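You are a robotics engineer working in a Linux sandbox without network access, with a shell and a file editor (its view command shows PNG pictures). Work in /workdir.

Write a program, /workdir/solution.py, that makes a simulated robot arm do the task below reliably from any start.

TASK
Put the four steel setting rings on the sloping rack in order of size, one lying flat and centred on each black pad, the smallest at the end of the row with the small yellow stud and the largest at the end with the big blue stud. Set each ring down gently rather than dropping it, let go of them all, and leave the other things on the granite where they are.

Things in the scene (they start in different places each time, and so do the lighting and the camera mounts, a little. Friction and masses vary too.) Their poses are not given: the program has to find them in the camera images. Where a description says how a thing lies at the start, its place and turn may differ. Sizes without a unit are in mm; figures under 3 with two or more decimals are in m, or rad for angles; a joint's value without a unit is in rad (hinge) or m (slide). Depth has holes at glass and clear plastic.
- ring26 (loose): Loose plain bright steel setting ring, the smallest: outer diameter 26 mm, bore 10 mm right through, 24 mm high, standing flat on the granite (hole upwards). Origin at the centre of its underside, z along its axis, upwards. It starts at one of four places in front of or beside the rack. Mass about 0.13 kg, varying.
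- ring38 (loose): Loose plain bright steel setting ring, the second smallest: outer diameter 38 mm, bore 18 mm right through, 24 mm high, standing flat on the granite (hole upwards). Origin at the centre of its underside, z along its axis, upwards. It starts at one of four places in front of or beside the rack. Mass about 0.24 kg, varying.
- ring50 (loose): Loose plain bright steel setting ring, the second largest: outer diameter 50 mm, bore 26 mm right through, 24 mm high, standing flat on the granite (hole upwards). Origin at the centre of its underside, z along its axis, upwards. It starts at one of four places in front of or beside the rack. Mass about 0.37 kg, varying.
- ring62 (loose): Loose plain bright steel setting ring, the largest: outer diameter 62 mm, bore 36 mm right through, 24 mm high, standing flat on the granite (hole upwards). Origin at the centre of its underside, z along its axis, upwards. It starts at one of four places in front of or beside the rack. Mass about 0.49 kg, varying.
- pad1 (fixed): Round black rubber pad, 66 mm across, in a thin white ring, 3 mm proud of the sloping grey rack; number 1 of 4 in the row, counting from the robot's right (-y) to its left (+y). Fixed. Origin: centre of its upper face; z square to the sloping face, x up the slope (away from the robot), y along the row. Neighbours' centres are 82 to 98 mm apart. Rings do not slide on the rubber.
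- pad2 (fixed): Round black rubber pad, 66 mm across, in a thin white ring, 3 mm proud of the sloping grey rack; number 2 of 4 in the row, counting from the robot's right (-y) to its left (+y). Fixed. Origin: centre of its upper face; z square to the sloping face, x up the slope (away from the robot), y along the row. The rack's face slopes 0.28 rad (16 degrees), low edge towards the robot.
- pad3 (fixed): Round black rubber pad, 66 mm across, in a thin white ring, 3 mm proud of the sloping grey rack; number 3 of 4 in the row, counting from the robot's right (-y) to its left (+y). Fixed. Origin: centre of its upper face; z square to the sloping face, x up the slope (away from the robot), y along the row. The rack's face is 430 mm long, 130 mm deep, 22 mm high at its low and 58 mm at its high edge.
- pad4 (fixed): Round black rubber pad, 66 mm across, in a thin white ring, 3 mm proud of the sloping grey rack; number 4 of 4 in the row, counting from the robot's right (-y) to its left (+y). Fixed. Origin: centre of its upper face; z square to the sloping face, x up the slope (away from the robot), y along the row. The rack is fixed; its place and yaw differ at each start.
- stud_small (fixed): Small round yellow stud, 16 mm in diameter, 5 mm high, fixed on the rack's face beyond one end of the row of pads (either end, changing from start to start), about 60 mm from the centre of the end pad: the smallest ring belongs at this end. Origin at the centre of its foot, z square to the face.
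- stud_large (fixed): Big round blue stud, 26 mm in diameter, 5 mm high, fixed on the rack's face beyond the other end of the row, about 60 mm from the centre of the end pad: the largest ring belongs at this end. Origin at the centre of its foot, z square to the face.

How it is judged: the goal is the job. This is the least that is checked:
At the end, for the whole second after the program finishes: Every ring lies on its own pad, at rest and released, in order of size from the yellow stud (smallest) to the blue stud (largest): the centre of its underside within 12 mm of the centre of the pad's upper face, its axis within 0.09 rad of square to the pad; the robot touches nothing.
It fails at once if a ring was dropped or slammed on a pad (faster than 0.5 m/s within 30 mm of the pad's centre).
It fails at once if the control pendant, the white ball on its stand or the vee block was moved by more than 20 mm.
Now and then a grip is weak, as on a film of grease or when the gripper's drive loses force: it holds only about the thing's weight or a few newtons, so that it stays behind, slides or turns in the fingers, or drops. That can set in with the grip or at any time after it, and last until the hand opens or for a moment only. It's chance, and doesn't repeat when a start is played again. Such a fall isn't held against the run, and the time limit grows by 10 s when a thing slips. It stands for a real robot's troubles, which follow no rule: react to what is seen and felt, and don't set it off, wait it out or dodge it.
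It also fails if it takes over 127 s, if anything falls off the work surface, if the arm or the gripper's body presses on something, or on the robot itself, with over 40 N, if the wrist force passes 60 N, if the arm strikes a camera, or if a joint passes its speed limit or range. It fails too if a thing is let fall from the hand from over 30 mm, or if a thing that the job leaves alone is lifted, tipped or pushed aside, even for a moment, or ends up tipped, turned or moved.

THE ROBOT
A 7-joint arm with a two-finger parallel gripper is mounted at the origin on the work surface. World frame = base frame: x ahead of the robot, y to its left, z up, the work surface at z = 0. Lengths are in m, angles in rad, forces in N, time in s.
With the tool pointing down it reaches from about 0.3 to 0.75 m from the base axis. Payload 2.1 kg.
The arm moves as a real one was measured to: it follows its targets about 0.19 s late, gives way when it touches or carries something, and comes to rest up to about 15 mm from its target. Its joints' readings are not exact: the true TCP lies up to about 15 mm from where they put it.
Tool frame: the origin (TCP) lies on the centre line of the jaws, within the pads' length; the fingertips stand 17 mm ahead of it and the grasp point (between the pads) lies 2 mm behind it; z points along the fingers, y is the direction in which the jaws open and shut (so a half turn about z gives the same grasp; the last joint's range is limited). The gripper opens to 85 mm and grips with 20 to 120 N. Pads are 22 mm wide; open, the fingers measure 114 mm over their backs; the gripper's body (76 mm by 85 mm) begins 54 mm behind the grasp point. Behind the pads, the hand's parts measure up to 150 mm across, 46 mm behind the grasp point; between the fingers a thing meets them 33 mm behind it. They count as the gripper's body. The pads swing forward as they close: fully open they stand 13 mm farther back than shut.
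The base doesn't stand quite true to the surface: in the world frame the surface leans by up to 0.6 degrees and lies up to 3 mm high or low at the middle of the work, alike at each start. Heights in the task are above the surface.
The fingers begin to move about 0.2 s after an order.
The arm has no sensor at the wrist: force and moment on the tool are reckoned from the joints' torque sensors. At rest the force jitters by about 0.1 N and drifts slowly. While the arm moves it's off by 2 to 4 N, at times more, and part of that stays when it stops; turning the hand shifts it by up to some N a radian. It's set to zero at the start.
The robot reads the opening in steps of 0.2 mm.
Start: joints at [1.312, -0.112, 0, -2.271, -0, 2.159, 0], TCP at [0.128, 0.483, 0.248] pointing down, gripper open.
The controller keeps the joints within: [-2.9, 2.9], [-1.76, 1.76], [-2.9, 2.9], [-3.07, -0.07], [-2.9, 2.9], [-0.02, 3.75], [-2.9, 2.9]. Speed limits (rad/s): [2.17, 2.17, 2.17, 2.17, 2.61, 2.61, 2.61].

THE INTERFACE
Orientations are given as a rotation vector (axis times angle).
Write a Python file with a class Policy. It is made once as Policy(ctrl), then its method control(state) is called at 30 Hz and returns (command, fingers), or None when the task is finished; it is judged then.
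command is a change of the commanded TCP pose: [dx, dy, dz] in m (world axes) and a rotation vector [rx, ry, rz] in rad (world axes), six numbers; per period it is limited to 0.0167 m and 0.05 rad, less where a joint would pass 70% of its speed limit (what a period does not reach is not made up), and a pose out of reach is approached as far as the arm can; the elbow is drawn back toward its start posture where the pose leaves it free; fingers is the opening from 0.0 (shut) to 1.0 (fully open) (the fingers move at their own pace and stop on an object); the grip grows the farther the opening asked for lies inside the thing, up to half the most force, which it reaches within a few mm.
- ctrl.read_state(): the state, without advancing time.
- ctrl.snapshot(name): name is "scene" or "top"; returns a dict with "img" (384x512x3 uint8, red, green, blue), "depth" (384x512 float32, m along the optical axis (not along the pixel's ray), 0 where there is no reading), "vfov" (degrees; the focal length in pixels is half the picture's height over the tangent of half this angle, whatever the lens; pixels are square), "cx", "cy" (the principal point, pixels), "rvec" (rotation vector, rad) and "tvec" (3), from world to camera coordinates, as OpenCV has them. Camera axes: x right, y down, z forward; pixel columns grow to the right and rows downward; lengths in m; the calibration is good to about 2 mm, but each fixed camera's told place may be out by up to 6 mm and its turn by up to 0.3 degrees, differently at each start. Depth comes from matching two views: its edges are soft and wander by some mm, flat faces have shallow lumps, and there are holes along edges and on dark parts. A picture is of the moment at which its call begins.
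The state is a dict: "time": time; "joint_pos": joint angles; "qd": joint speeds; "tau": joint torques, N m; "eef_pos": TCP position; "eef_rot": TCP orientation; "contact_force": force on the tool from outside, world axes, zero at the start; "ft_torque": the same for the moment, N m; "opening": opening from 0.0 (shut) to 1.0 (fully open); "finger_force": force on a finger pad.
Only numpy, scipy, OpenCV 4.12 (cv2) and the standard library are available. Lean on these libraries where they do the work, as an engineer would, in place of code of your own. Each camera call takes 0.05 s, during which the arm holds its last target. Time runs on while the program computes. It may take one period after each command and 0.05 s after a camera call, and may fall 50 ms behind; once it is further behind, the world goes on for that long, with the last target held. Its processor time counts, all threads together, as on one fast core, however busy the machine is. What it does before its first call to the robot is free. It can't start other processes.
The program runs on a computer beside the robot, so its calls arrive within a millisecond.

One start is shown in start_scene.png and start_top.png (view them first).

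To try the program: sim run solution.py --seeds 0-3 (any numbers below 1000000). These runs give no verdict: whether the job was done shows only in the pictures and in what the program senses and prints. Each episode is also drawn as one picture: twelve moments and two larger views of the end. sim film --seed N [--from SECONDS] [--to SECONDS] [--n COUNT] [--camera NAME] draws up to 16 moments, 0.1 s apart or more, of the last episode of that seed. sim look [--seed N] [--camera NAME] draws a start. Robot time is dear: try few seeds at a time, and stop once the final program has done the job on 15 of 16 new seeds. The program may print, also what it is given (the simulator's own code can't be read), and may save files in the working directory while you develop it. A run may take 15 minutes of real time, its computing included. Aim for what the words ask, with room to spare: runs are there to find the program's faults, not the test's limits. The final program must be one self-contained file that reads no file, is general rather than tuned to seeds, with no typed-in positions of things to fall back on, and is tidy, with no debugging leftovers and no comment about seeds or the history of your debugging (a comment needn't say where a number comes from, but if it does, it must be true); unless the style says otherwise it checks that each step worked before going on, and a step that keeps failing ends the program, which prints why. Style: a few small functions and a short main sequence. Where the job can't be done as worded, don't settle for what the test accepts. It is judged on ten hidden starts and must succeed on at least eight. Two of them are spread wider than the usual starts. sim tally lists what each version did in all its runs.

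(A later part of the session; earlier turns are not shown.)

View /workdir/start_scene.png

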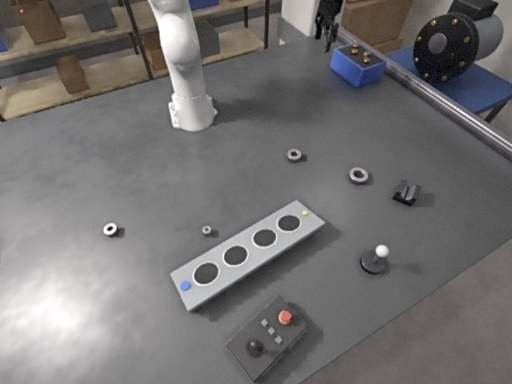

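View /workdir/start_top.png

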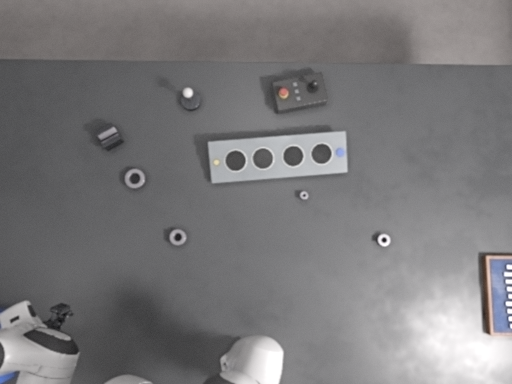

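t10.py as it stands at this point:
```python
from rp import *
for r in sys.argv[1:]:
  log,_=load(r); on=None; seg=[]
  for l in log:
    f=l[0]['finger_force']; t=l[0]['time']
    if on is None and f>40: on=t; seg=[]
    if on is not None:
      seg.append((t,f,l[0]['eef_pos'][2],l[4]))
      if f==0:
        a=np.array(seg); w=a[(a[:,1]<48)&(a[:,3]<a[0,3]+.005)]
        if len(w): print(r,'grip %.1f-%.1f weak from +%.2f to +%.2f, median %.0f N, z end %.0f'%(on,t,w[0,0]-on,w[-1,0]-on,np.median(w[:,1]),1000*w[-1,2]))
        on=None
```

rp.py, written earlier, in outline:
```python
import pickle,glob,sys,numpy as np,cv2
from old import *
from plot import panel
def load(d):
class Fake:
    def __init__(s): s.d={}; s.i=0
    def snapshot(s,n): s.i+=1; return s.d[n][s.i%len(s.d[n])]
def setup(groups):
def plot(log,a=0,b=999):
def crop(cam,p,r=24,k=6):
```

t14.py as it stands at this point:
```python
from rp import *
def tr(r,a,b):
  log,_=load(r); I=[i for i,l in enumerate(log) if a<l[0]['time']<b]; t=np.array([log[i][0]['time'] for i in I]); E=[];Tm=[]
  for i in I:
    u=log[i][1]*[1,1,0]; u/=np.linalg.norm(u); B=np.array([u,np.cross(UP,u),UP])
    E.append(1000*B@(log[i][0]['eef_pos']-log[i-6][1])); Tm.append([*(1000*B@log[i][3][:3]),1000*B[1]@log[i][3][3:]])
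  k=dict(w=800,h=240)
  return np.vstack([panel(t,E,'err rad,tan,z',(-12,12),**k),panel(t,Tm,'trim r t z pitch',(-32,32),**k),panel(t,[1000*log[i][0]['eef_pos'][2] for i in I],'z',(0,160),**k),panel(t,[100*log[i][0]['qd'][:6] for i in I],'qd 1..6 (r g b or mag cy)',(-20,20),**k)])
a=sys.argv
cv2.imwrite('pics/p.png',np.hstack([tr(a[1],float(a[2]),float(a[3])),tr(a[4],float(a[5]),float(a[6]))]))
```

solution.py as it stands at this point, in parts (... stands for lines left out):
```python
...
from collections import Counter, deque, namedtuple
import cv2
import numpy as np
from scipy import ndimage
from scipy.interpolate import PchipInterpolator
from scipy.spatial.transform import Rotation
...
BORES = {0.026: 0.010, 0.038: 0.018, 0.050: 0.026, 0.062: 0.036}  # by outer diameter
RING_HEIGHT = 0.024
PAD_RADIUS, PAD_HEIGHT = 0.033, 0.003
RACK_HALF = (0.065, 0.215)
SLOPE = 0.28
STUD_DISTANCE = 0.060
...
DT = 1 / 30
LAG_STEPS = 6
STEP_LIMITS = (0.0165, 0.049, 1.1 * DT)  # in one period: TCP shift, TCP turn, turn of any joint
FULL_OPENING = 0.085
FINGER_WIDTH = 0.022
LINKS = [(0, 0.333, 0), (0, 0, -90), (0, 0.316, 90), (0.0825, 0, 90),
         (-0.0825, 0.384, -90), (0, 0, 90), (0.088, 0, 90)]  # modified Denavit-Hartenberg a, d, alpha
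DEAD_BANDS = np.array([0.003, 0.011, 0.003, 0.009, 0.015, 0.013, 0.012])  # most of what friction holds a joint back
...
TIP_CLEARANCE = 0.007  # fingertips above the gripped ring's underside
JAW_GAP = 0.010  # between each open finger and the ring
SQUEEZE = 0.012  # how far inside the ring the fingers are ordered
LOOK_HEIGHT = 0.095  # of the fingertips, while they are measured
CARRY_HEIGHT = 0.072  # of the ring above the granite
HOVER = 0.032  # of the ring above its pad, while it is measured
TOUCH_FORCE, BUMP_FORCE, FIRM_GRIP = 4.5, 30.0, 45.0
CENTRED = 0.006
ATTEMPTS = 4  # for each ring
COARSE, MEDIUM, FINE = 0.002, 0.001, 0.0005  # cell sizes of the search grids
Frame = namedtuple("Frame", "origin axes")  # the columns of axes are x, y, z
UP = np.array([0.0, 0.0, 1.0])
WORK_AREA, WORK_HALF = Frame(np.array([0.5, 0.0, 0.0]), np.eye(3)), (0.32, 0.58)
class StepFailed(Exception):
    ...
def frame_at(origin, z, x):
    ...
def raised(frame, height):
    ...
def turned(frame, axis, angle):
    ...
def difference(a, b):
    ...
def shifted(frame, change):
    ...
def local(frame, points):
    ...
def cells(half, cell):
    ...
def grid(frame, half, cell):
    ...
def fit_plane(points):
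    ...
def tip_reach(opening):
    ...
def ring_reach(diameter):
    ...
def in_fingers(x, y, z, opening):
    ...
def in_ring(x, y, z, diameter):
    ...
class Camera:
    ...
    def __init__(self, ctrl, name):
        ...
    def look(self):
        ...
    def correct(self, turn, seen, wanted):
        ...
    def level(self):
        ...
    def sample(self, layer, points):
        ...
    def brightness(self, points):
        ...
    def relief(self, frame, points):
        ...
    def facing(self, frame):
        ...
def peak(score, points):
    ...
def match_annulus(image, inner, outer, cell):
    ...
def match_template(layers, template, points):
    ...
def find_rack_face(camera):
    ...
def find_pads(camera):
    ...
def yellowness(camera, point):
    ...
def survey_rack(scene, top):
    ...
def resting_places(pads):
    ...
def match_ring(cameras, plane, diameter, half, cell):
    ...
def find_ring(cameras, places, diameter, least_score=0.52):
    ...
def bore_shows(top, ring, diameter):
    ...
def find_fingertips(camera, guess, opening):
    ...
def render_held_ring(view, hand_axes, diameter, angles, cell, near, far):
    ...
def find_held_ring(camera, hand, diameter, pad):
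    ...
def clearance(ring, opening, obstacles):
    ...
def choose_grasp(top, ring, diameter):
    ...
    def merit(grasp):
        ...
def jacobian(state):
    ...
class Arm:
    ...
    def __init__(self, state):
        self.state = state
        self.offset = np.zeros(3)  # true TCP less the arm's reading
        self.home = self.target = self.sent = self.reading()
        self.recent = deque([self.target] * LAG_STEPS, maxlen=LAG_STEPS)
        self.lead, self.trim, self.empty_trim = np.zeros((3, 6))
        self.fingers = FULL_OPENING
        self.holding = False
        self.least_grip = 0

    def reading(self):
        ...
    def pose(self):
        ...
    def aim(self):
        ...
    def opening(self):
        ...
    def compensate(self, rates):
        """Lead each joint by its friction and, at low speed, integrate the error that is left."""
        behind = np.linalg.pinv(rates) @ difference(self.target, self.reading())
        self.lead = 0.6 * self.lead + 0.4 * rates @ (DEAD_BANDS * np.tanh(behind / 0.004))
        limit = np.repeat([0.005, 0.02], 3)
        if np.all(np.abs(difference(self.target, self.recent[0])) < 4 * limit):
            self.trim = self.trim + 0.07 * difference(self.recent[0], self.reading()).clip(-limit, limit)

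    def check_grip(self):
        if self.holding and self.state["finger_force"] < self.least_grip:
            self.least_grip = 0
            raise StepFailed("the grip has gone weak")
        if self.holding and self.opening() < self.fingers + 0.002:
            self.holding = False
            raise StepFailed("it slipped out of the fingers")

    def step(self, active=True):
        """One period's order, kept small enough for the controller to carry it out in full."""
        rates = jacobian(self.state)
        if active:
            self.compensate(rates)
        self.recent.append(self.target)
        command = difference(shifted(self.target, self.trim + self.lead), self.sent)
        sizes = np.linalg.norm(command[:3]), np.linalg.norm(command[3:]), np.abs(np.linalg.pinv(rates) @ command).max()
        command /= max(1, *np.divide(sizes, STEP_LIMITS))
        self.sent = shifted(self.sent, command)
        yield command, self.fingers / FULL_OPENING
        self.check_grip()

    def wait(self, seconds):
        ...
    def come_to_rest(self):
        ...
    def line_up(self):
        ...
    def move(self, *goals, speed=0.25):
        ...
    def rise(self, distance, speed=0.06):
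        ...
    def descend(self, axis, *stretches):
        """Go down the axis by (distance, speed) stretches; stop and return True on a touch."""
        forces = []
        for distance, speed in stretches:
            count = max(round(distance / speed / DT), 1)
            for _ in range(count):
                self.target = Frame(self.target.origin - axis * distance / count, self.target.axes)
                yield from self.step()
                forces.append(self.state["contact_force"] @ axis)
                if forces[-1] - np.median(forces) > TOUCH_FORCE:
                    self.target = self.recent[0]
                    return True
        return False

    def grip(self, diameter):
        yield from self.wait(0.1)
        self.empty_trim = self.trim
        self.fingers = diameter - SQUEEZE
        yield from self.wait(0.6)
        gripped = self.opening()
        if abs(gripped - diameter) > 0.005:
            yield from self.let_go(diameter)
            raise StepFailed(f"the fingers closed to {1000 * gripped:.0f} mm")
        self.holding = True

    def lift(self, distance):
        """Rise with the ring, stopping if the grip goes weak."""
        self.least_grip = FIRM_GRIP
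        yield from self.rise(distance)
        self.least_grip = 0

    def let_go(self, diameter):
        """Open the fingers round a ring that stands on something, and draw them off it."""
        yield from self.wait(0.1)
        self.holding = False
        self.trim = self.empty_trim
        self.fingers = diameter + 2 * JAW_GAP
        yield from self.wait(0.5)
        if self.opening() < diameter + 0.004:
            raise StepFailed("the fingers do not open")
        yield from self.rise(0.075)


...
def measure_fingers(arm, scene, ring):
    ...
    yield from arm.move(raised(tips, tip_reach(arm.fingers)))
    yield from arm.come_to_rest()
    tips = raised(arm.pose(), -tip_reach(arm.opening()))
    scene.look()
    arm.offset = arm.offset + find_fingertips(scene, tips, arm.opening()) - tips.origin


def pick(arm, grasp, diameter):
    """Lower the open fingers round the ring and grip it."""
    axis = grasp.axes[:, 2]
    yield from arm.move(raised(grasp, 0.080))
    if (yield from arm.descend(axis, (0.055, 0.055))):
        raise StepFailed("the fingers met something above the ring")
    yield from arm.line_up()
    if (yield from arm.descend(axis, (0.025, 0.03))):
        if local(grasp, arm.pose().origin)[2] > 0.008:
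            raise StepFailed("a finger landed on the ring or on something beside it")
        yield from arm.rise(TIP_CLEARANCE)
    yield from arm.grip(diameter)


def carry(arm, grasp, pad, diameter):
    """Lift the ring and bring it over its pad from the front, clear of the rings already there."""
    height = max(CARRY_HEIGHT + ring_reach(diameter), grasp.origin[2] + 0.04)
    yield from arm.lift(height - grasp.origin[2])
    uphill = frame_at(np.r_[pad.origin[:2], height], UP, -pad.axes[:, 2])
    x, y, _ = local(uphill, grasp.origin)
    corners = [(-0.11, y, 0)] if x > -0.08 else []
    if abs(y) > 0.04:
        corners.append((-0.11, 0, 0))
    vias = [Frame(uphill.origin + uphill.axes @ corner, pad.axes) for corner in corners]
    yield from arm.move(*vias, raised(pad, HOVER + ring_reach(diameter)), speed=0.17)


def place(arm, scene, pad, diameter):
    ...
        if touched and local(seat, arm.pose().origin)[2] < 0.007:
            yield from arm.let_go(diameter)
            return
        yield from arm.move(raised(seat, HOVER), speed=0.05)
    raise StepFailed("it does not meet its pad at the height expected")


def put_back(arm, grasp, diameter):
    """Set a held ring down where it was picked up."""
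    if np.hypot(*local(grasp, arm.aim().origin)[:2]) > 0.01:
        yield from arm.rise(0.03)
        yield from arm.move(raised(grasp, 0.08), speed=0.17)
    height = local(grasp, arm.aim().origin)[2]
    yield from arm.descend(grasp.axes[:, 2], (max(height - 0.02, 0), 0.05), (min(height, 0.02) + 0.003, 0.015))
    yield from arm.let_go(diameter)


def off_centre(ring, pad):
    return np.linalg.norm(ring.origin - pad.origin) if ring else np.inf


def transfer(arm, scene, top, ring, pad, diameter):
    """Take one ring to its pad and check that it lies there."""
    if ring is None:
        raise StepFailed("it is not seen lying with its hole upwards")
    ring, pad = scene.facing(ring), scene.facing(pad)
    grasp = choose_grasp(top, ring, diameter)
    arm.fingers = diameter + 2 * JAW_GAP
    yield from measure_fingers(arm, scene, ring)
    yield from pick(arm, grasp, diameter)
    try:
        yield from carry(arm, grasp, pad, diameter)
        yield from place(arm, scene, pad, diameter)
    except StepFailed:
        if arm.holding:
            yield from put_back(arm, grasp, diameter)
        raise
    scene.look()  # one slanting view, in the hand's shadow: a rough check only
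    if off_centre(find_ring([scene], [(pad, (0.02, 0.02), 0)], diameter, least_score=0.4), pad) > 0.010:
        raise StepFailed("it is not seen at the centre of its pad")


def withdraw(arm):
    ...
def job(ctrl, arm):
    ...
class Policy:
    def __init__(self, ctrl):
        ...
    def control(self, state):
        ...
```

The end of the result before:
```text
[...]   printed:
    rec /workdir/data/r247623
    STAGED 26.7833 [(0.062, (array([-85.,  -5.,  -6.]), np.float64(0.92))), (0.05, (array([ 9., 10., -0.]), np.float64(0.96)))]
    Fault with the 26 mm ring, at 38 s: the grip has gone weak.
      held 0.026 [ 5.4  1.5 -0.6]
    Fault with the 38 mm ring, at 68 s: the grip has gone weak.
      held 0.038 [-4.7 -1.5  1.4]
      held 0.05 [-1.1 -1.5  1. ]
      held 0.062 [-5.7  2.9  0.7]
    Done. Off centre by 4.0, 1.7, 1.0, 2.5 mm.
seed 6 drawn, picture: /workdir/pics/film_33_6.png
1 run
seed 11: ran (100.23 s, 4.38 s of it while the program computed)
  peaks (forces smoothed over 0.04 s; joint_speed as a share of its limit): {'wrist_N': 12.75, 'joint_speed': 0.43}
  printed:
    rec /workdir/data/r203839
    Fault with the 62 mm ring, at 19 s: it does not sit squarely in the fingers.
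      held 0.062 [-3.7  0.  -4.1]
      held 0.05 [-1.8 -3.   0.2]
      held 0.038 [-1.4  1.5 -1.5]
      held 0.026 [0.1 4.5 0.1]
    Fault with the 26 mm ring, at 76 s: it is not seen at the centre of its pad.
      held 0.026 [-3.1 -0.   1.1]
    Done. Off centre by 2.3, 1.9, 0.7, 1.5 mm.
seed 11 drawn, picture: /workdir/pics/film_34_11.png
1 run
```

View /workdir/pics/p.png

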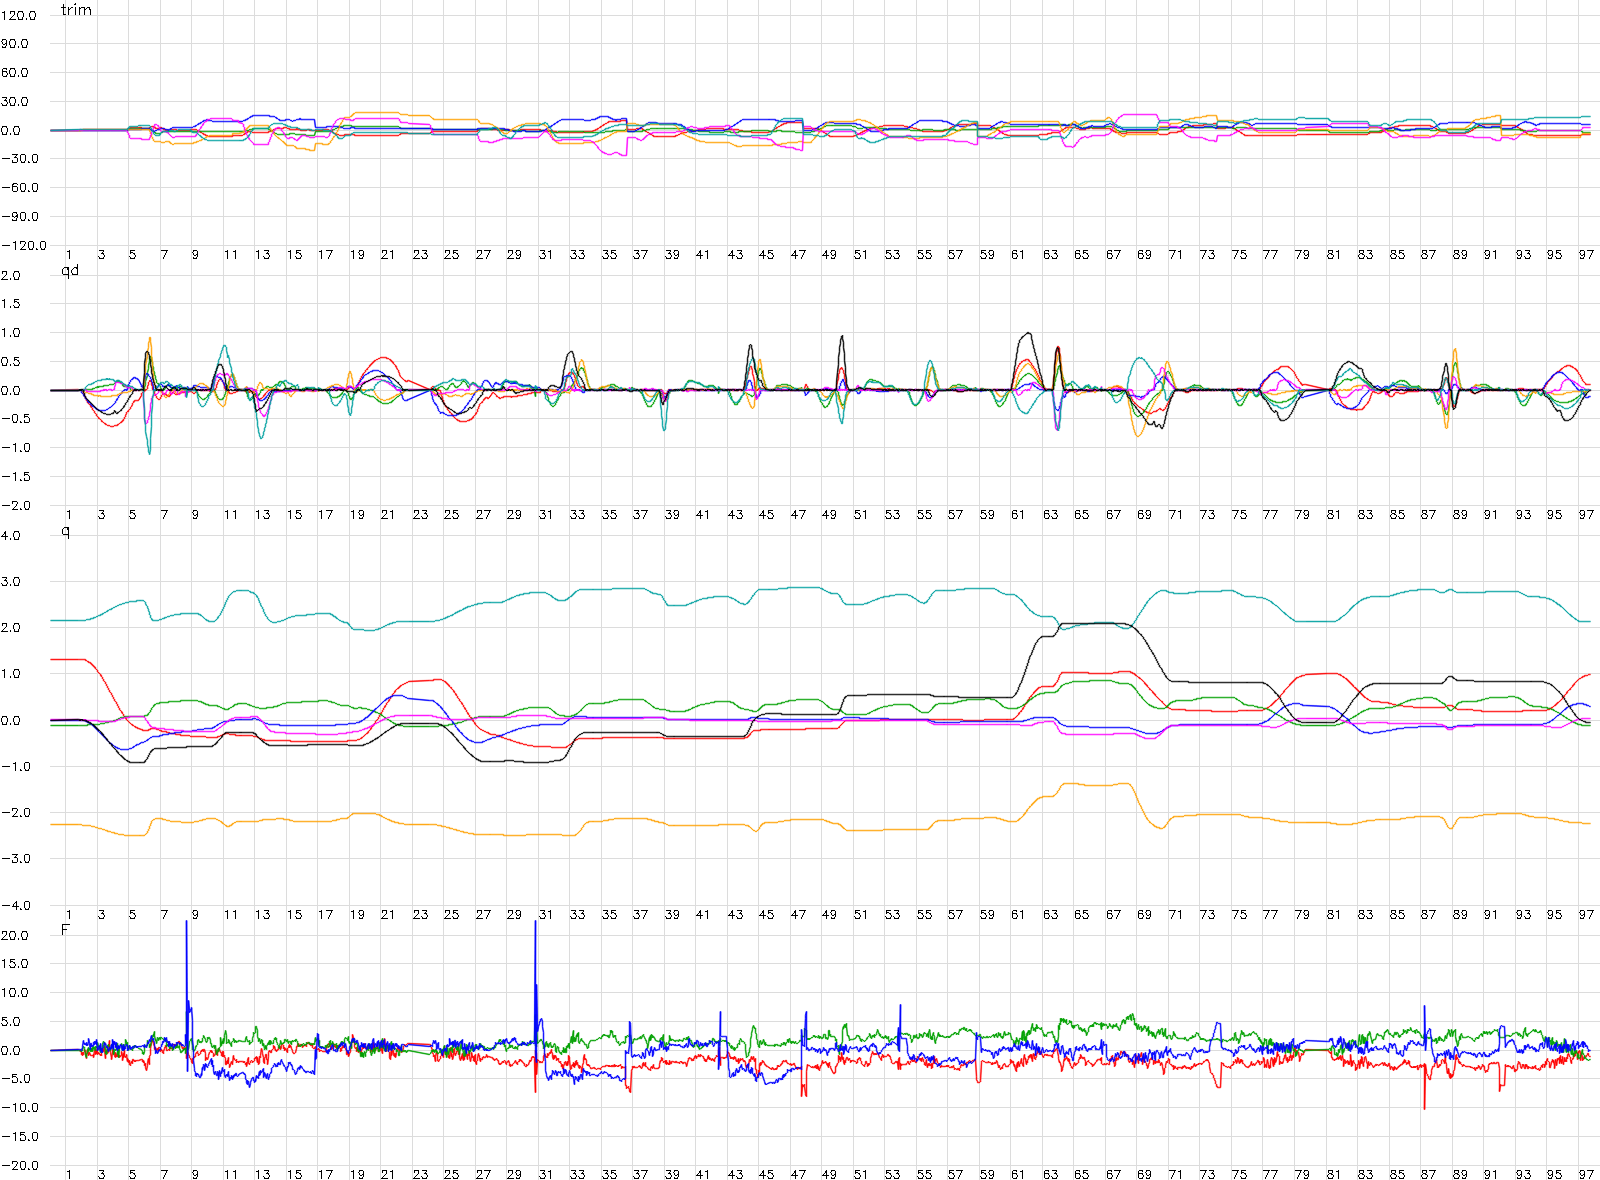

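```bash
cd /workdir; python3 - <<'E'
s=open('solution.py').read()
def between(a,b,new):
    global s
    i=s.index(a); j=s.index(b,i); s=s[:i]+new+s[j:]
def rep(a,b):
    global s
    assert s.count(a)==1,a
    s=s.replace(a,b)
rep('''        self.holding = False
        self.least_grip = 0
''','''        self.holding = False
''')
between('    def check_grip(','    def step(','')
rep('''        self.check_grip()
''','''        if self.holding and self.opening() < self.fingers + 0.002:
            self.holding = False
            raise StepFailed("it slipped out of the fingers")
''')
rep('''        self.fingers = diameter - SQUEEZE
        yield from self.wait(0.6)
''','''        for opening in np.linspace(self.fingers, diameter - SQUEEZE, 15):
            self.fingers = opening
            yield from self.wait(DT)
        yield from self.wait(0.3)
''')
between('    def lift(','    def let_go(','''    def lift(self, distance):
        """Rise with the ring; stop and return False if the grip goes weak."""
        for order in self.rise(distance):
            yield order
            if self.state["finger_force"] < FIRM_GRIP:
                return False
        return True

''')
rep('def pick(arm','def grasp_ring(arm')
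between('def carry(','    x, y, _ = local(uphill','''def pick(arm, grasp, diameter):
    """Grip the ring and lift it; if the grip goes weak, set it down and grip anew."""
    for _ in range(2):
        yield from grasp_ring(arm, grasp, diameter)
        if (yield from arm.lift(max(CARRY_HEIGHT + ring_reach(diameter) - grasp.origin[2], 0.04))):
            return
        print(f"Weak grip on the {1000 * diameter:.0f} mm ring, at {arm.state['time']:.0f} s: setting it down.")
        yield from put_back(arm, grasp, diameter)
    raise StepFailed("the grip keeps going weak")


def carry(arm, pad, diameter):
    """Bring the ring over its pad from the front of the rack, clear of the rings already there."""
    start = arm.aim().origin
    uphill = frame_at(np.r_[pad.origin[:2], start[2]], UP, -pad.axes[:, 2])
''')
rep('local(uphill, grasp.origin)','local(uphill, start)')
rep('''    yield from pick(arm, grasp, diameter)
    try:
        yield from carry(arm, grasp, pad, diameter)
''','''    try:
        yield from pick(arm, grasp, diameter)
        yield from carry(arm, pad, diameter)
''')
i=s.index('def put_back'); j=s.index('def off_centre'); pb=s[i:j]; s=s[:i]+s[j:]
rep('def pick(arm',pb+'def pick(arm')
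open('solution.py','w').write(s)
E
awk 'length>120' solution.py; python3 -m pyflakes solution.py 2>/dev/null; sed -n '/^# -* the job/,$p' solution.py; sim run solution.py --seeds 100-103
```

```text
# ---------------------------------------------------------------- the job

def measure_fingers(arm, scene, ring):
    """Show the camera the open fingers above the ring, and correct the arm's offset."""
    tips = raised(ring, LOOK_HEIGHT)
    x, _, z = local(tips, scene.pose.origin)
    tips = turned(tips, "y", min(np.arctan2(x, z) - 0.55, 0))  # lean away if the wrist would hide them
    yield from arm.move(raised(tips, tip_reach(arm.fingers)))
    yield from arm.come_to_rest()
    tips = raised(arm.pose(), -tip_reach(arm.opening()))
    scene.look()
    arm.offset = arm.offset + find_fingertips(scene, tips, arm.opening()) - tips.origin


def grasp_ring(arm, grasp, diameter):
    """Lower the open fingers round the ring and grip it."""
    axis = grasp.axes[:, 2]
    yield from arm.move(raised(grasp, 0.080))
    if (yield from arm.descend(axis, (0.055, 0.055))):
        raise StepFailed("the fingers met something above the ring")
    yield from arm.line_up()
    if (yield from arm.descend(axis, (0.025, 0.03))):
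        if local(grasp, arm.pose().origin)[2] > 0.008:
            raise StepFailed("a finger landed on the ring or on something beside it")
        yield from arm.rise(TIP_CLEARANCE)
    yield from arm.grip(diameter)


def put_back(arm, grasp, diameter):
    """Set a held ring down where it was picked up."""
    if np.hypot(*local(grasp, arm.aim().origin)[:2]) > 0.01:
        yield from arm.rise(0.03)
        yield from arm.move(raised(grasp, 0.08), speed=0.17)
    height = local(grasp, arm.aim().origin)[2]
    yield from arm.descend(grasp.axes[:, 2], (max(height - 0.02, 0), 0.05), (min(height, 0.02) + 0.003, 0.015))
    yield from arm.let_go(diameter)


def pick(arm, grasp, diameter):
    """Grip the ring and lift it; if the grip goes weak, set it down and grip anew."""
    for _ in range(2):
        yield from grasp_ring(arm, grasp, diameter)
        if (yield from arm.lift(max(CARRY_HEIGHT + ring_reach(diameter) - grasp.origin[2], 0.04))):
            return
        print(f"Weak grip on the {1000 * diameter:.0f} mm ring, at {arm.state['time']:.0f} s: setting it down.")
        yield from put_back(arm, grasp, diameter)
    raise StepFailed("the grip keeps going weak")


def carry(arm, pad, diameter):
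    """Bring the ring over its pad from the front of the rack, clear of the rings already there."""
    start = arm.aim().origin
    uphill = frame_at(np.r_[pad.origin[:2], start[2]], UP, -pad.axes[:, 2])
    x, y, _ = local(uphill, start)
    corners = [(-0.11, y, 0)] if x > -0.08 else []
    if abs(y) > 0.04:
        corners.append((-0.11, 0, 0))
    vias = [Frame(uphill.origin + uphill.axes @ corner, pad.axes) for corner in corners]
    yield from arm.move(*vias, raised(pad, HOVER + ring_reach(diameter)), speed=0.17)


def place(arm, scene, pad, diameter):
    """Measure the held ring over its pad, centre it, lower it until it touches and let go."""
    for _ in range(2):
        yield from arm.come_to_rest()
        hand = arm.pose()
        scene.look()
        seat = Frame(pad.origin - pad.axes @ local(hand, find_held_ring(scene, hand, diameter, pad)), pad.axes)
        yield from arm.move(raised(seat, 0.024))
        touched = yield from arm.descend(pad.axes[:, 2], (0.016, 0.025), (0.024, 0.012))
        if touched and local(seat, arm.pose().origin)[2] < 0.007:
            yield from arm.let_go(diameter)
            return
        yield from arm.move(raised(seat, HOVER), speed=0.05)
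    raise StepFailed("it does not meet its pad at the height expected")


def off_centre(ring, pad):
    return np.linalg.norm(ring.origin - pad.origin) if ring else np.inf


def transfer(arm, scene, top, ring, pad, diameter):
    """Take one ring to its pad and check that it lies there."""
    if ring is None:
        raise StepFailed("it is not seen lying with its hole upwards")
    ring, pad = scene.facing(ring), scene.facing(pad)
    grasp = choose_grasp(top, ring, diameter)
    arm.fingers = diameter + 2 * JAW_GAP
    yield from measure_fingers(arm, scene, ring)
    try:
        yield from pick(arm, grasp, diameter)
        yield from carry(arm, pad, diameter)
        yield from place(arm, scene, pad, diameter)
    except StepFailed:
        if arm.holding:
            yield from put_back(arm, grasp, diameter)
        raise
    scene.look()  # one slanting view, in the hand's shadow: a rough check only
    if off_centre(find_ring([scene], [(pad, (0.02, 0.02), 0)], diameter, least_score=0.4), pad) > 0.010:
        raise StepFailed("it is not seen at the centre of its pad")


def withdraw(arm):
    """Lift the empty hand and take it out of the cameras' way."""
    yield from arm.rise(max(0.15 - arm.aim().origin[2], 0), speed=0.12)
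    yield from arm.move(arm.home, speed=0.28)
    yield from arm.come_to_rest()


def job(ctrl, arm):
    scene, top = Camera(ctrl, "scene"), Camera(ctrl, "top")
    pads = survey_rack(scene, top)
    attempts = Counter()
    while True:
        rings = {d: find_ring([scene, top], resting_places(pads), d) for d in pads}
        to_do = [d for d in pads if off_centre(rings[d], pads[d]) > CENTRED or not bore_shows(top, rings[d], d)]
        if not to_do:
            break
        for d in sorted(to_do, key=lambda d: rings[d] is None):
            attempts[d] += 1
            try:
                if attempts[d] > ATTEMPTS:
                    raise StepFailed(f"it is not on its pad after {ATTEMPTS} attempts")
                yield from transfer(arm, scene, top, rings[d], pads[d], d)
            except StepFailed as failure:
                message = f"the {1000 * d:.0f} mm ring, at {arm.state['time']:.0f} s: {failure}"
                if arm.holding or attempts[d] > ATTEMPTS:
                    raise StepFailed(message) from failure
                print(f"Fault with {message}.")
                break
        yield from withdraw(arm)
        scene.look()
        top.look()
    print("Done. Off centre by", ", ".join(f"{1000 * off_centre(rings[d], pads[d]):.1f}" for d in BORES), "mm.")


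class Policy:
    def __init__(self, ctrl):
        self.arm = Arm(ctrl.read_state())
        self.steps = job(ctrl, self.arm)

    def control(self, state):
        self.arm.state = state
        try:
            return next(self.steps, None)
        except StepFailed as failure:
            print(f"Giving up: {failure}.")
            return None
seed 100: ran (84.71 s, 2.46 s of it while the program computed)
  peaks (forces smoothed over 0.04 s; joint_speed as a share of its limit): {'wrist_N': 8.5, 'joint_speed': 0.51}
  printed:
    Weak grip on the 26 mm ring, at 8 s: setting it down.
    Weak grip on the 26 mm ring, at 13 s: setting it down.
    Fault with the 26 mm ring, at 16 s: the grip keeps going weak.
    Done. Off centre by 0.9, 2.6, 1.7, 2.3 mm.
seed 101: ran (65.78 s, 1.62 s of it while the program computed)
  peaks (forces smoothed over 0.04 s; joint_speed as a share of its limit): {'wrist_N': 7.33, 'joint_speed': 0.42}
  printed:
    Weak grip on the 26 mm ring, at 9 s: setting it down.
    Done. Off centre by 0.9, 0.7, 2.1, 2.0 mm.
seed 102: ran (64.43 s, 1.76 s of it while the program computed)
  peaks (forces smoothed over 0.04 s; joint_speed as a share of its limit): {'wrist_N': 7.14, 'joint_speed': 0.43}
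  printed:
    Done. Off centre by 3.0, 1.3, 0.8, 1.1 mm.
seed 103: ran (63.65 s, 2.08 s of it while the program computed)
  peaks (forces smoothed over 0.04 s; joint_speed as a share of its limit): {'wrist_N': 8.57, 'joint_speed': 0.43}
  printed:
    Done. Off centre by 3.6, 1.0, 2.0, 4.9 mm.
seed 100 drawn, picture: /workdir/pics/film_38_100.png
seed 101 drawn, picture: /workdir/pics/film_38_101.png
seed 102 drawn, picture: /workdir/pics/film_38_102.png
seed 103 drawn, picture: /workdir/pics/film_38_103.png
4 run
```

View /workdir/pics/film_38_103.png

```bash
cd /workdir; cat solution.py dbg_tail.py rec_tail.py > dev.py; sim run dev.py --seeds 100,103 | tee out.txt; R=$(grep -o "r[0-9]\{6\}" out.txt); python3 t10.py $R; python3 - $R <<'E'
from rp import *
log,G=load(sys.argv[2]); plot(log,0,70)
for r in sys.argv[1:]:
  log,G=load(r); c,sc,top,pads=setup(G); c.d={g[0]:g[2] for g in G}; sc.look(); top.look()
  for d in BORES: print(d,[mm(local(pads[d],match_ring(k,pads[d],d,(.01,.01),FINE,w)[1].origin))[:2] for k,w in(([top],False),([sc],False),([sc,top],True))])
  t=np.array([l[0]['time'] for l in log]); P=np.array([l[0]['eef_pos']+l[2] for l in log]); ff=np.array([l[0]['finger_force'] for l in log]); fing=np.array([l[4] for l in log])
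  for i in range(4,len(t)):
    if fing[i]>fing[i-1]+.025 and ff[i]>2:
      ax=Frame(P[i],Arm(log[i][0]).reading().axes); L=local(ax,P)*1000
      print('release',round(t[i],1),'speed before mm/s',round(np.linalg.norm(P[i-5]-P[i-11])*5000),[next(round(float(np.hypot(*L[j,:2])),1) for j in range(i,len(t)) if L[j,2]>h) for h in (5,10,20)])
E
```

View /workdir/pics/p.png

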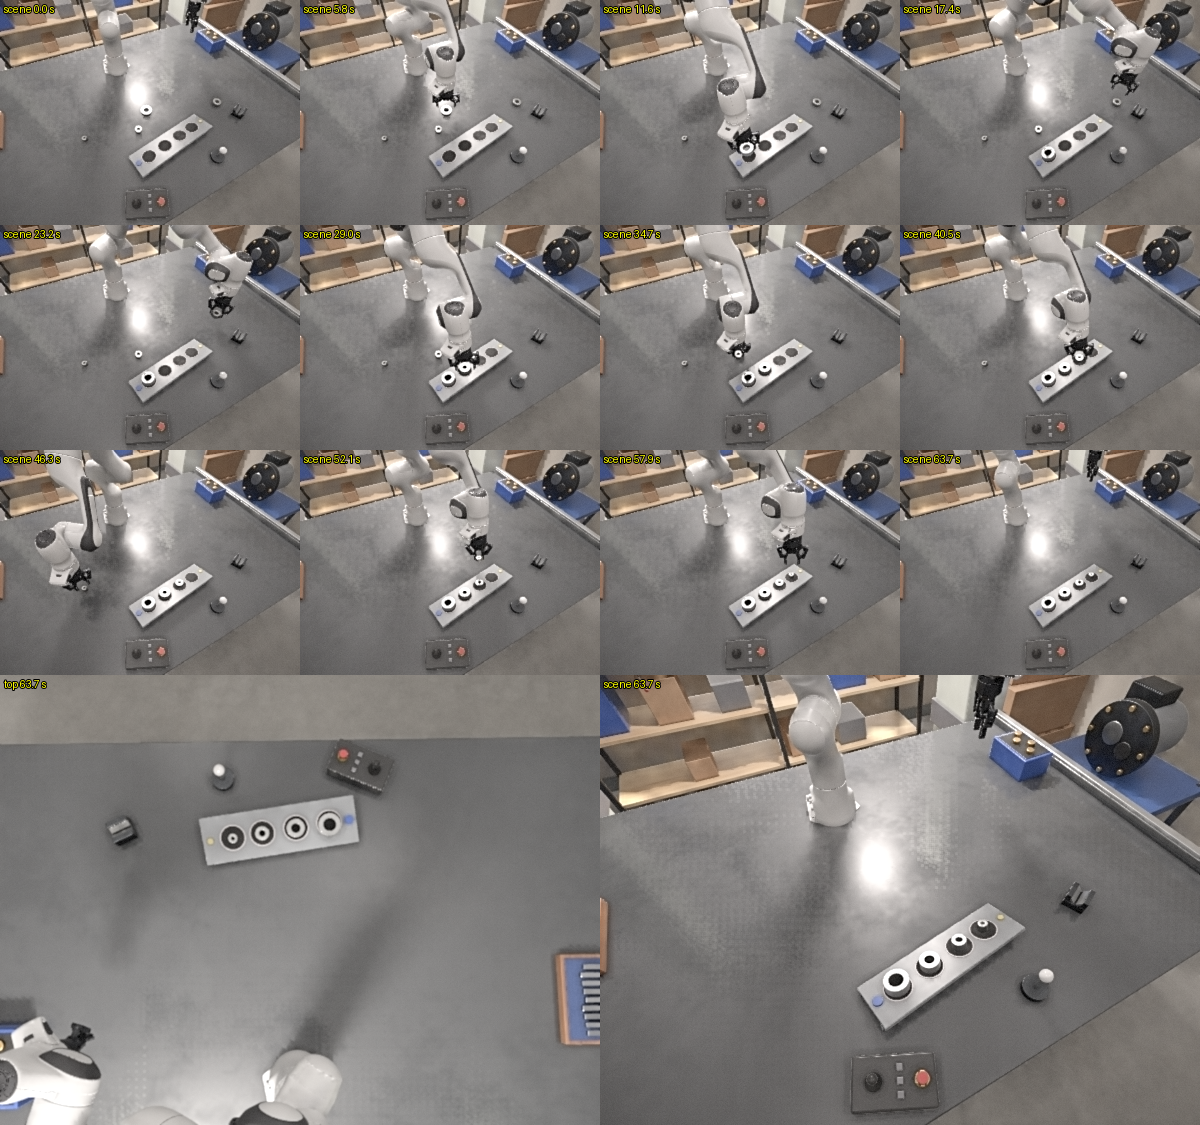

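```text
seed 100: ran (66.12 s, 1.72 s of it while the program computed)
  peaks (forces smoothed over 0.04 s; joint_speed as a share of its limit): {'wrist_N': 9.2, 'joint_speed': 0.51}
  printed:
    rec /workdir/data/r232289
      held 0.026 [-2.1 -0.  -1.8]
      held 0.038 [ 1.  -0.  -1.1]
      held 0.05 [-0.6 -6.  -0.5]
      held 0.062 [ 1.8 -6.  -2.4]
    Done. Off centre by 0.8, 3.6, 2.8, 2.1 mm.
seed 103: ran (90.48 s, 2.93 s of it while the program computed)
  peaks (forces smoothed over 0.04 s; joint_speed as a share of its limit): {'wrist_N': 7.78, 'joint_speed': 0.43}
  printed:
    rec /workdir/data/r225931
      held 0.062 [ 0.2  1.5 -2.3]
      held 0.05 [ 0.1 -0.  -2.2]
      held 0.038 [-1.2 -4.5 -1.3]
      held 0.026 [-4.3 -4.5  2. ]
    Weak grip on the 26 mm ring, at 70 s: setting it down.
      held 0.026 [-1.4 -0.   0.7]
    Done. Off centre by 2.0, 1.6, 1.6, 1.7 mm.
seed 100 drawn, picture: /workdir/pics/film_40_100.png
seed 103 drawn, picture: /workdir/pics/film_40_103.png
2 run
r232289 grip 22.2-28.8 weak from +0.00 to +0.00, median 46 N, z end 33
r225931 grip 35.2-41.3 weak from +3.00 to +3.00, median 34 N, z end 105
r225931 grip 49.0-56.5 weak from +0.00 to +0.00, median 45 N, z end 33
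r225931 grip 69.4-72.6 weak from +0.90 to +2.90, median 36 N, z end 73
0.026 [array([-1.,  2.]), array([0., 2.]), array([-0. ,  1.5])]
0.038 [array([ 1., -3.]), array([ 1.5, -3. ]), array([ 1.5, -3.5])]
0.05 [array([-1., -3.]), array([ 0., -3.]), array([ 0., -3.])]
0.062 [array([-0., -1.]), array([ 1.5, -2. ]), array([ 2., -2.])]
release 13.6 speed before mm/s 9 [3.7, 4.9, 6.2]
release 28.5 speed before mm/s 9 [5.3, 6.2, 7.5]
release 43.6 speed before mm/s 9 [6.1, 6.7, 7.7]
release 57.9 speed before mm/s 25 [3.3, 5.5, 7.2]
0.026 [array([-3. , -0.5]), array([-2. , -0.5]), array([-2.5, -0.5])]
0.038 [array([ 1. , -1.5]), array([ 1.5, -1.5]), array([ 2. , -1.5])]
0.05 [array([0., 2.]), array([1. , 1.5]), array([1. , 1.5])]
0.062 [array([-2.5,  1. ]), array([-0.5,  1.5]), array([-1.,  2.])]
release 13.9 speed before mm/s 8 [5.3, 7.2, 8.4]
release 29.2 speed before mm/s 12 [7.5, 7.5, 8.2]
release 41.0 speed before mm/s 4 [4.6, 5.7, 6.6]
release 56.2 speed before mm/s 39 [5.9, 6.0, 6.2]
release 72.4 speed before mm/s 18 [4.4, 6.0, 8.3]
release 82.4 speed before mm/s 8 [4.5, 6.0, 8.5]
```

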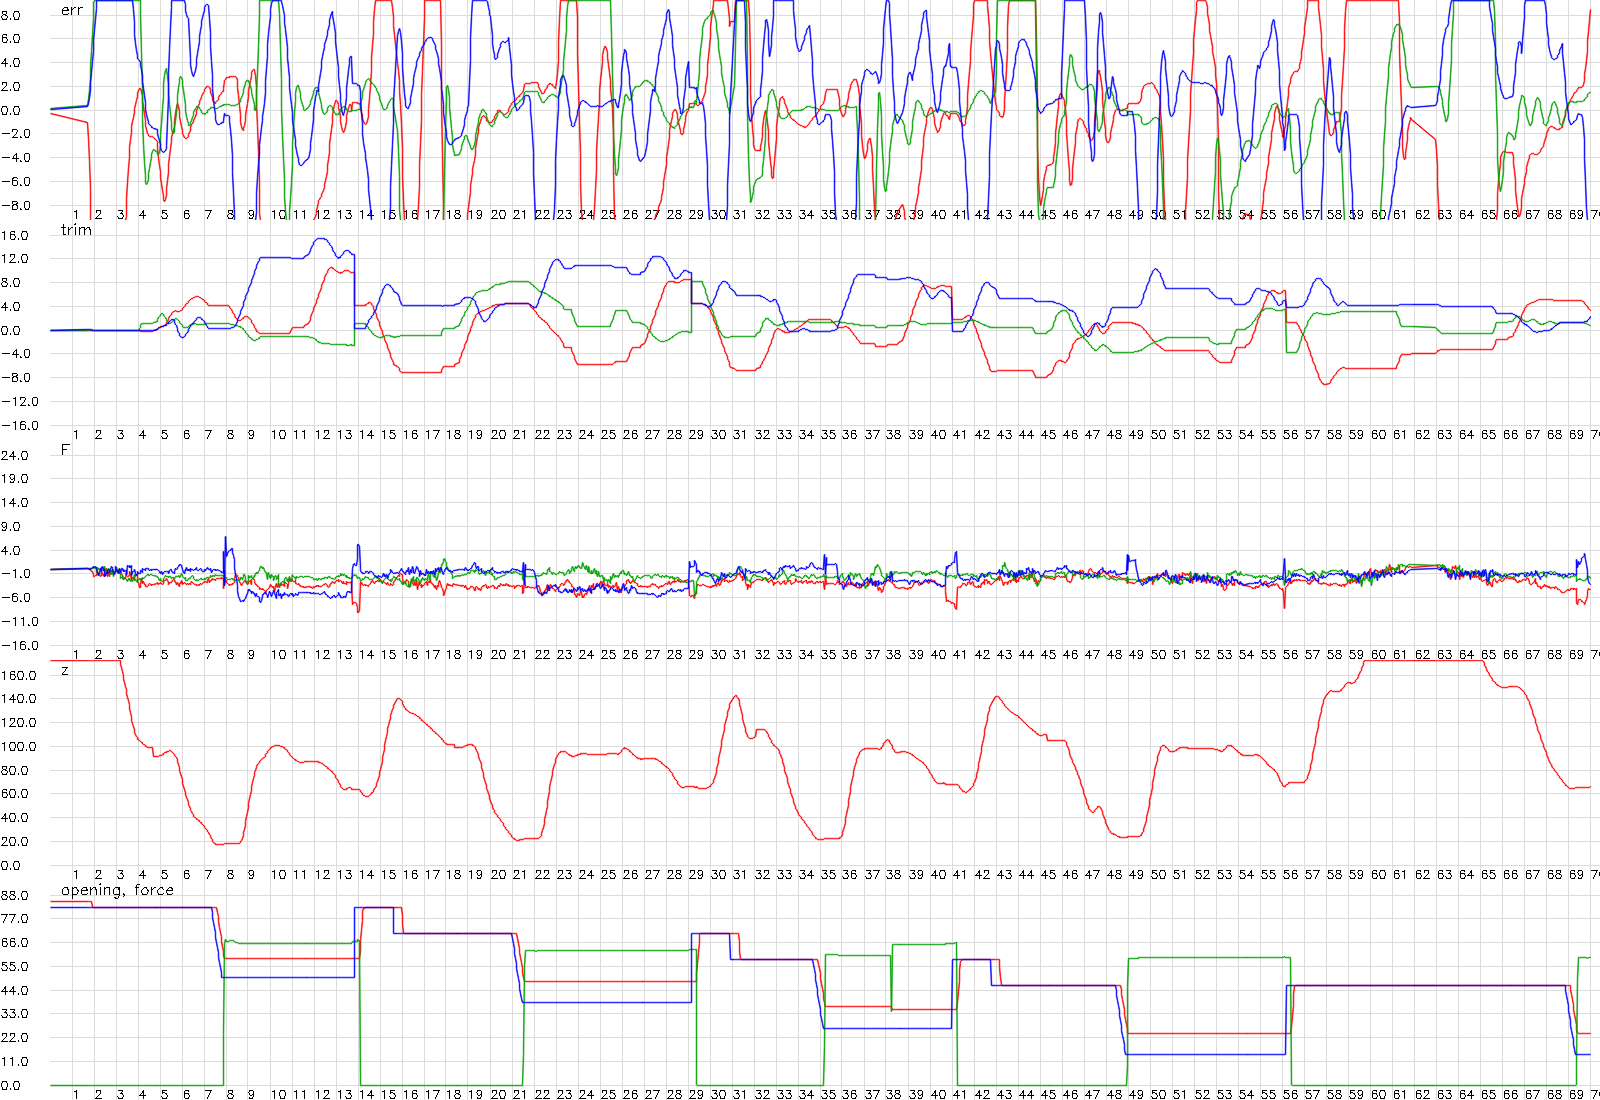

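```bash
cd /workdir; python3 t14.py r225931 52 59 r225931 10 17
```

View /workdir/pics/p.png

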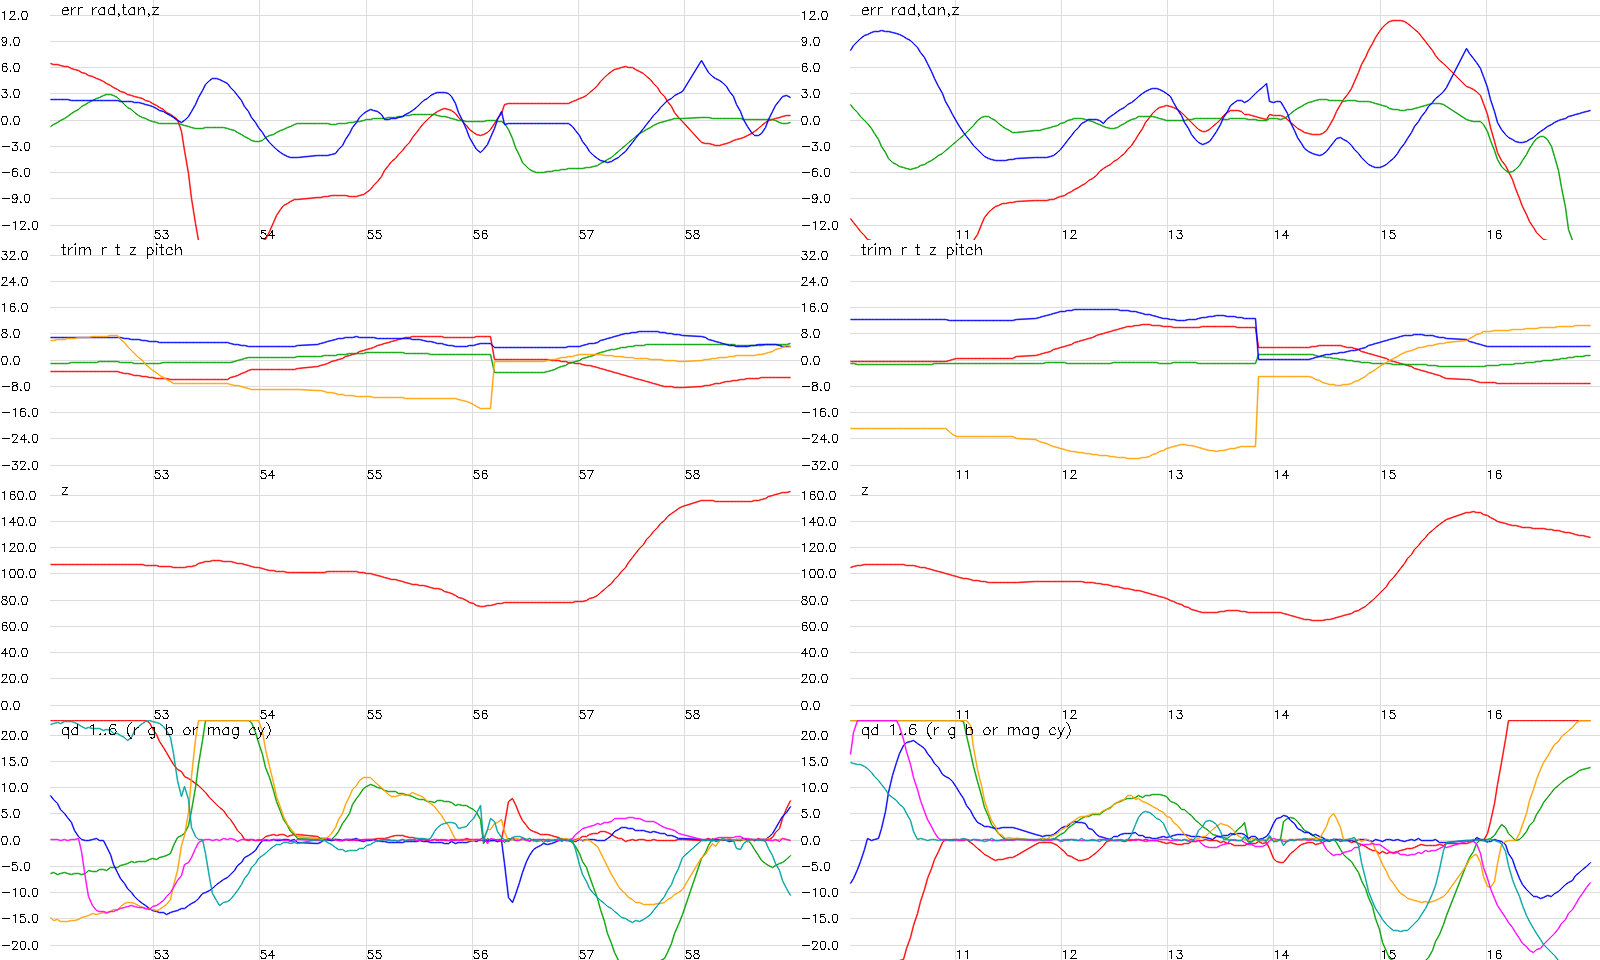

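```bash
cd /workdir; python3 - <<'E'
s=open('solution.py').read()
def rep(a,b):
    global s
    assert s.count(a)==1,a
    s=s.replace(a,b)
rep('self.lead, self.trim, self.empty_trim = np.zeros((3, 6))','self.lead, self.trim = np.zeros((2, 6))')
rep('        self.empty_trim = self.trim\n','')
rep('        self.trim = self.empty_trim\n','')
rep('''                    self.target = self.recent[0]
''','')
rep('''        yield from self.wait(0.1)
        self.holding = False
''','''        self.holding = False
''')
rep('''        yield from self.rise(0.075)
''','''        yield from self.line_up()
        yield from self.rise(0.022, speed=0.022)
        yield from self.rise(0.055, speed=0.09)
''')
rep('        yield from arm.rise(TIP_CLEARANCE)\n','        yield from arm.move(raised(arm.pose(), TIP_CLEARANCE))\n')
rep('(0.016, 0.025), (0.024, 0.012)','(0.012, 0.022), (0.028, 0.012)')
open('solution.py','w').write(s)
E
cat > t21.py <<'E'
from rp import *
for r in sys.argv[1:]:
  log,G=load(r)
  t=np.array([l[0]['time'] for l in log]); P=np.array([l[0]['eef_pos']+l[2] for l in log]); ff=np.array([l[0]['finger_force'] for l in log]); fing=np.array([l[4] for l in log]); F=np.array([l[0]['contact_force'] for l in log])
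  for i in range(4,len(t)):
    if fing[i]>fing[i-1]+.025 and ff[i]>2:
      ax=Frame(P[i],Arm(log[i][0]).reading().axes); L=local(ax,P)*1000
      print('release',round(t[i],1),'v',round(np.linalg.norm(P[i-1]-P[i-4])*10000),'held motion',L[i+6].round(1),'dF',round((F[i+3]-F[i-25])@ax.axes[:,2],1),'min z',L[i:i+40,2].min().round(1),'x/y on rise',[next(L[j,:2].round(1).tolist() for j in range(i,len(t)) if L[j,2]>h) for h in (5,10,17)])
E
cat solution.py rec_tail.py > dev.py; sim run dev.py --seeds 103,7 | tee out.txt; python3 t21.py $(grep -o "r[0-9]\{6\}" out.txt)
```

```text
seed 103: ran (67.83 s, 2.3 s of it while the program computed)
  peaks (forces smoothed over 0.04 s; joint_speed as a share of its limit): {'wrist_N': 7.43, 'joint_speed': 0.43}
  printed:
    rec /workdir/data/r225931
    Done. Off centre by 3.1, 1.0, 0.8, 3.0 mm.
seed 7: ran (67.63 s, 1.89 s of it while the program computed)
  peaks (forces smoothed over 0.04 s; joint_speed as a share of its limit): {'wrist_N': 8.46, 'joint_speed': 0.52}
  printed:
    rec /workdir/data/r237112
    Done. Off centre by 0.8, 1.0, 3.0, 1.4 mm.
seed 7 drawn, picture: /workdir/pics/film_42_7.png
seed 103 drawn, picture: /workdir/pics/film_42_103.png
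2 run
release 14.0 v 27 held motion [ 0.2 -0.   0.1] dF 3.0 min z -3.6 x/y on rise [[3.3, -0.0], [3.5, -0.0], [3.4, 0.2]]
release 31.1 v 21 held motion [0.1 0.  0.1] dF 6.0 min z -4.3 x/y on rise [[6.6, 2.9], [7.3, 2.8], [6.2, 2.7]]
release 43.4 v 16 held motion [0.1 0.1 0. ] dF 3.6 min z -3.0 x/y on rise [[5.3, 4.3], [6.3, 5.2], [5.9, 4.9]]
release 59.1 v 33 held motion [0.4 0.4 0.2] dF 2.4 min z -2.1 x/y on rise [[4.0, 5.3], [5.0, 6.4], [4.9, 6.1]]
release 15.2 v 16 held motion [ 0.1  0.1 -0. ] dF 8.0 min z -2.2 x/y on rise [[5.6, 1.8], [6.1, 2.1], [5.4, 1.6]]
release 29.1 v 15 held motion [0. 0. 0.] dF 7.1 min z -3.8 x/y on rise [[5.2, 3.3], [6.4, 3.4], [6.1, 2.0]]
release 44.9 v 26 held motion [-0.   0.2 -0. ] dF 6.5 min z -2.4 x/y on rise [[3.8, 5.7], [4.4, 4.4], [2.6, 3.4]]
release 57.3 v 17 held motion [0.1 0.2 0. ] dF 2.7 min z -1.2 x/y on rise [[-0.4, 1.5], [-0.2, 1.4], [0.2, 1.0]]
```

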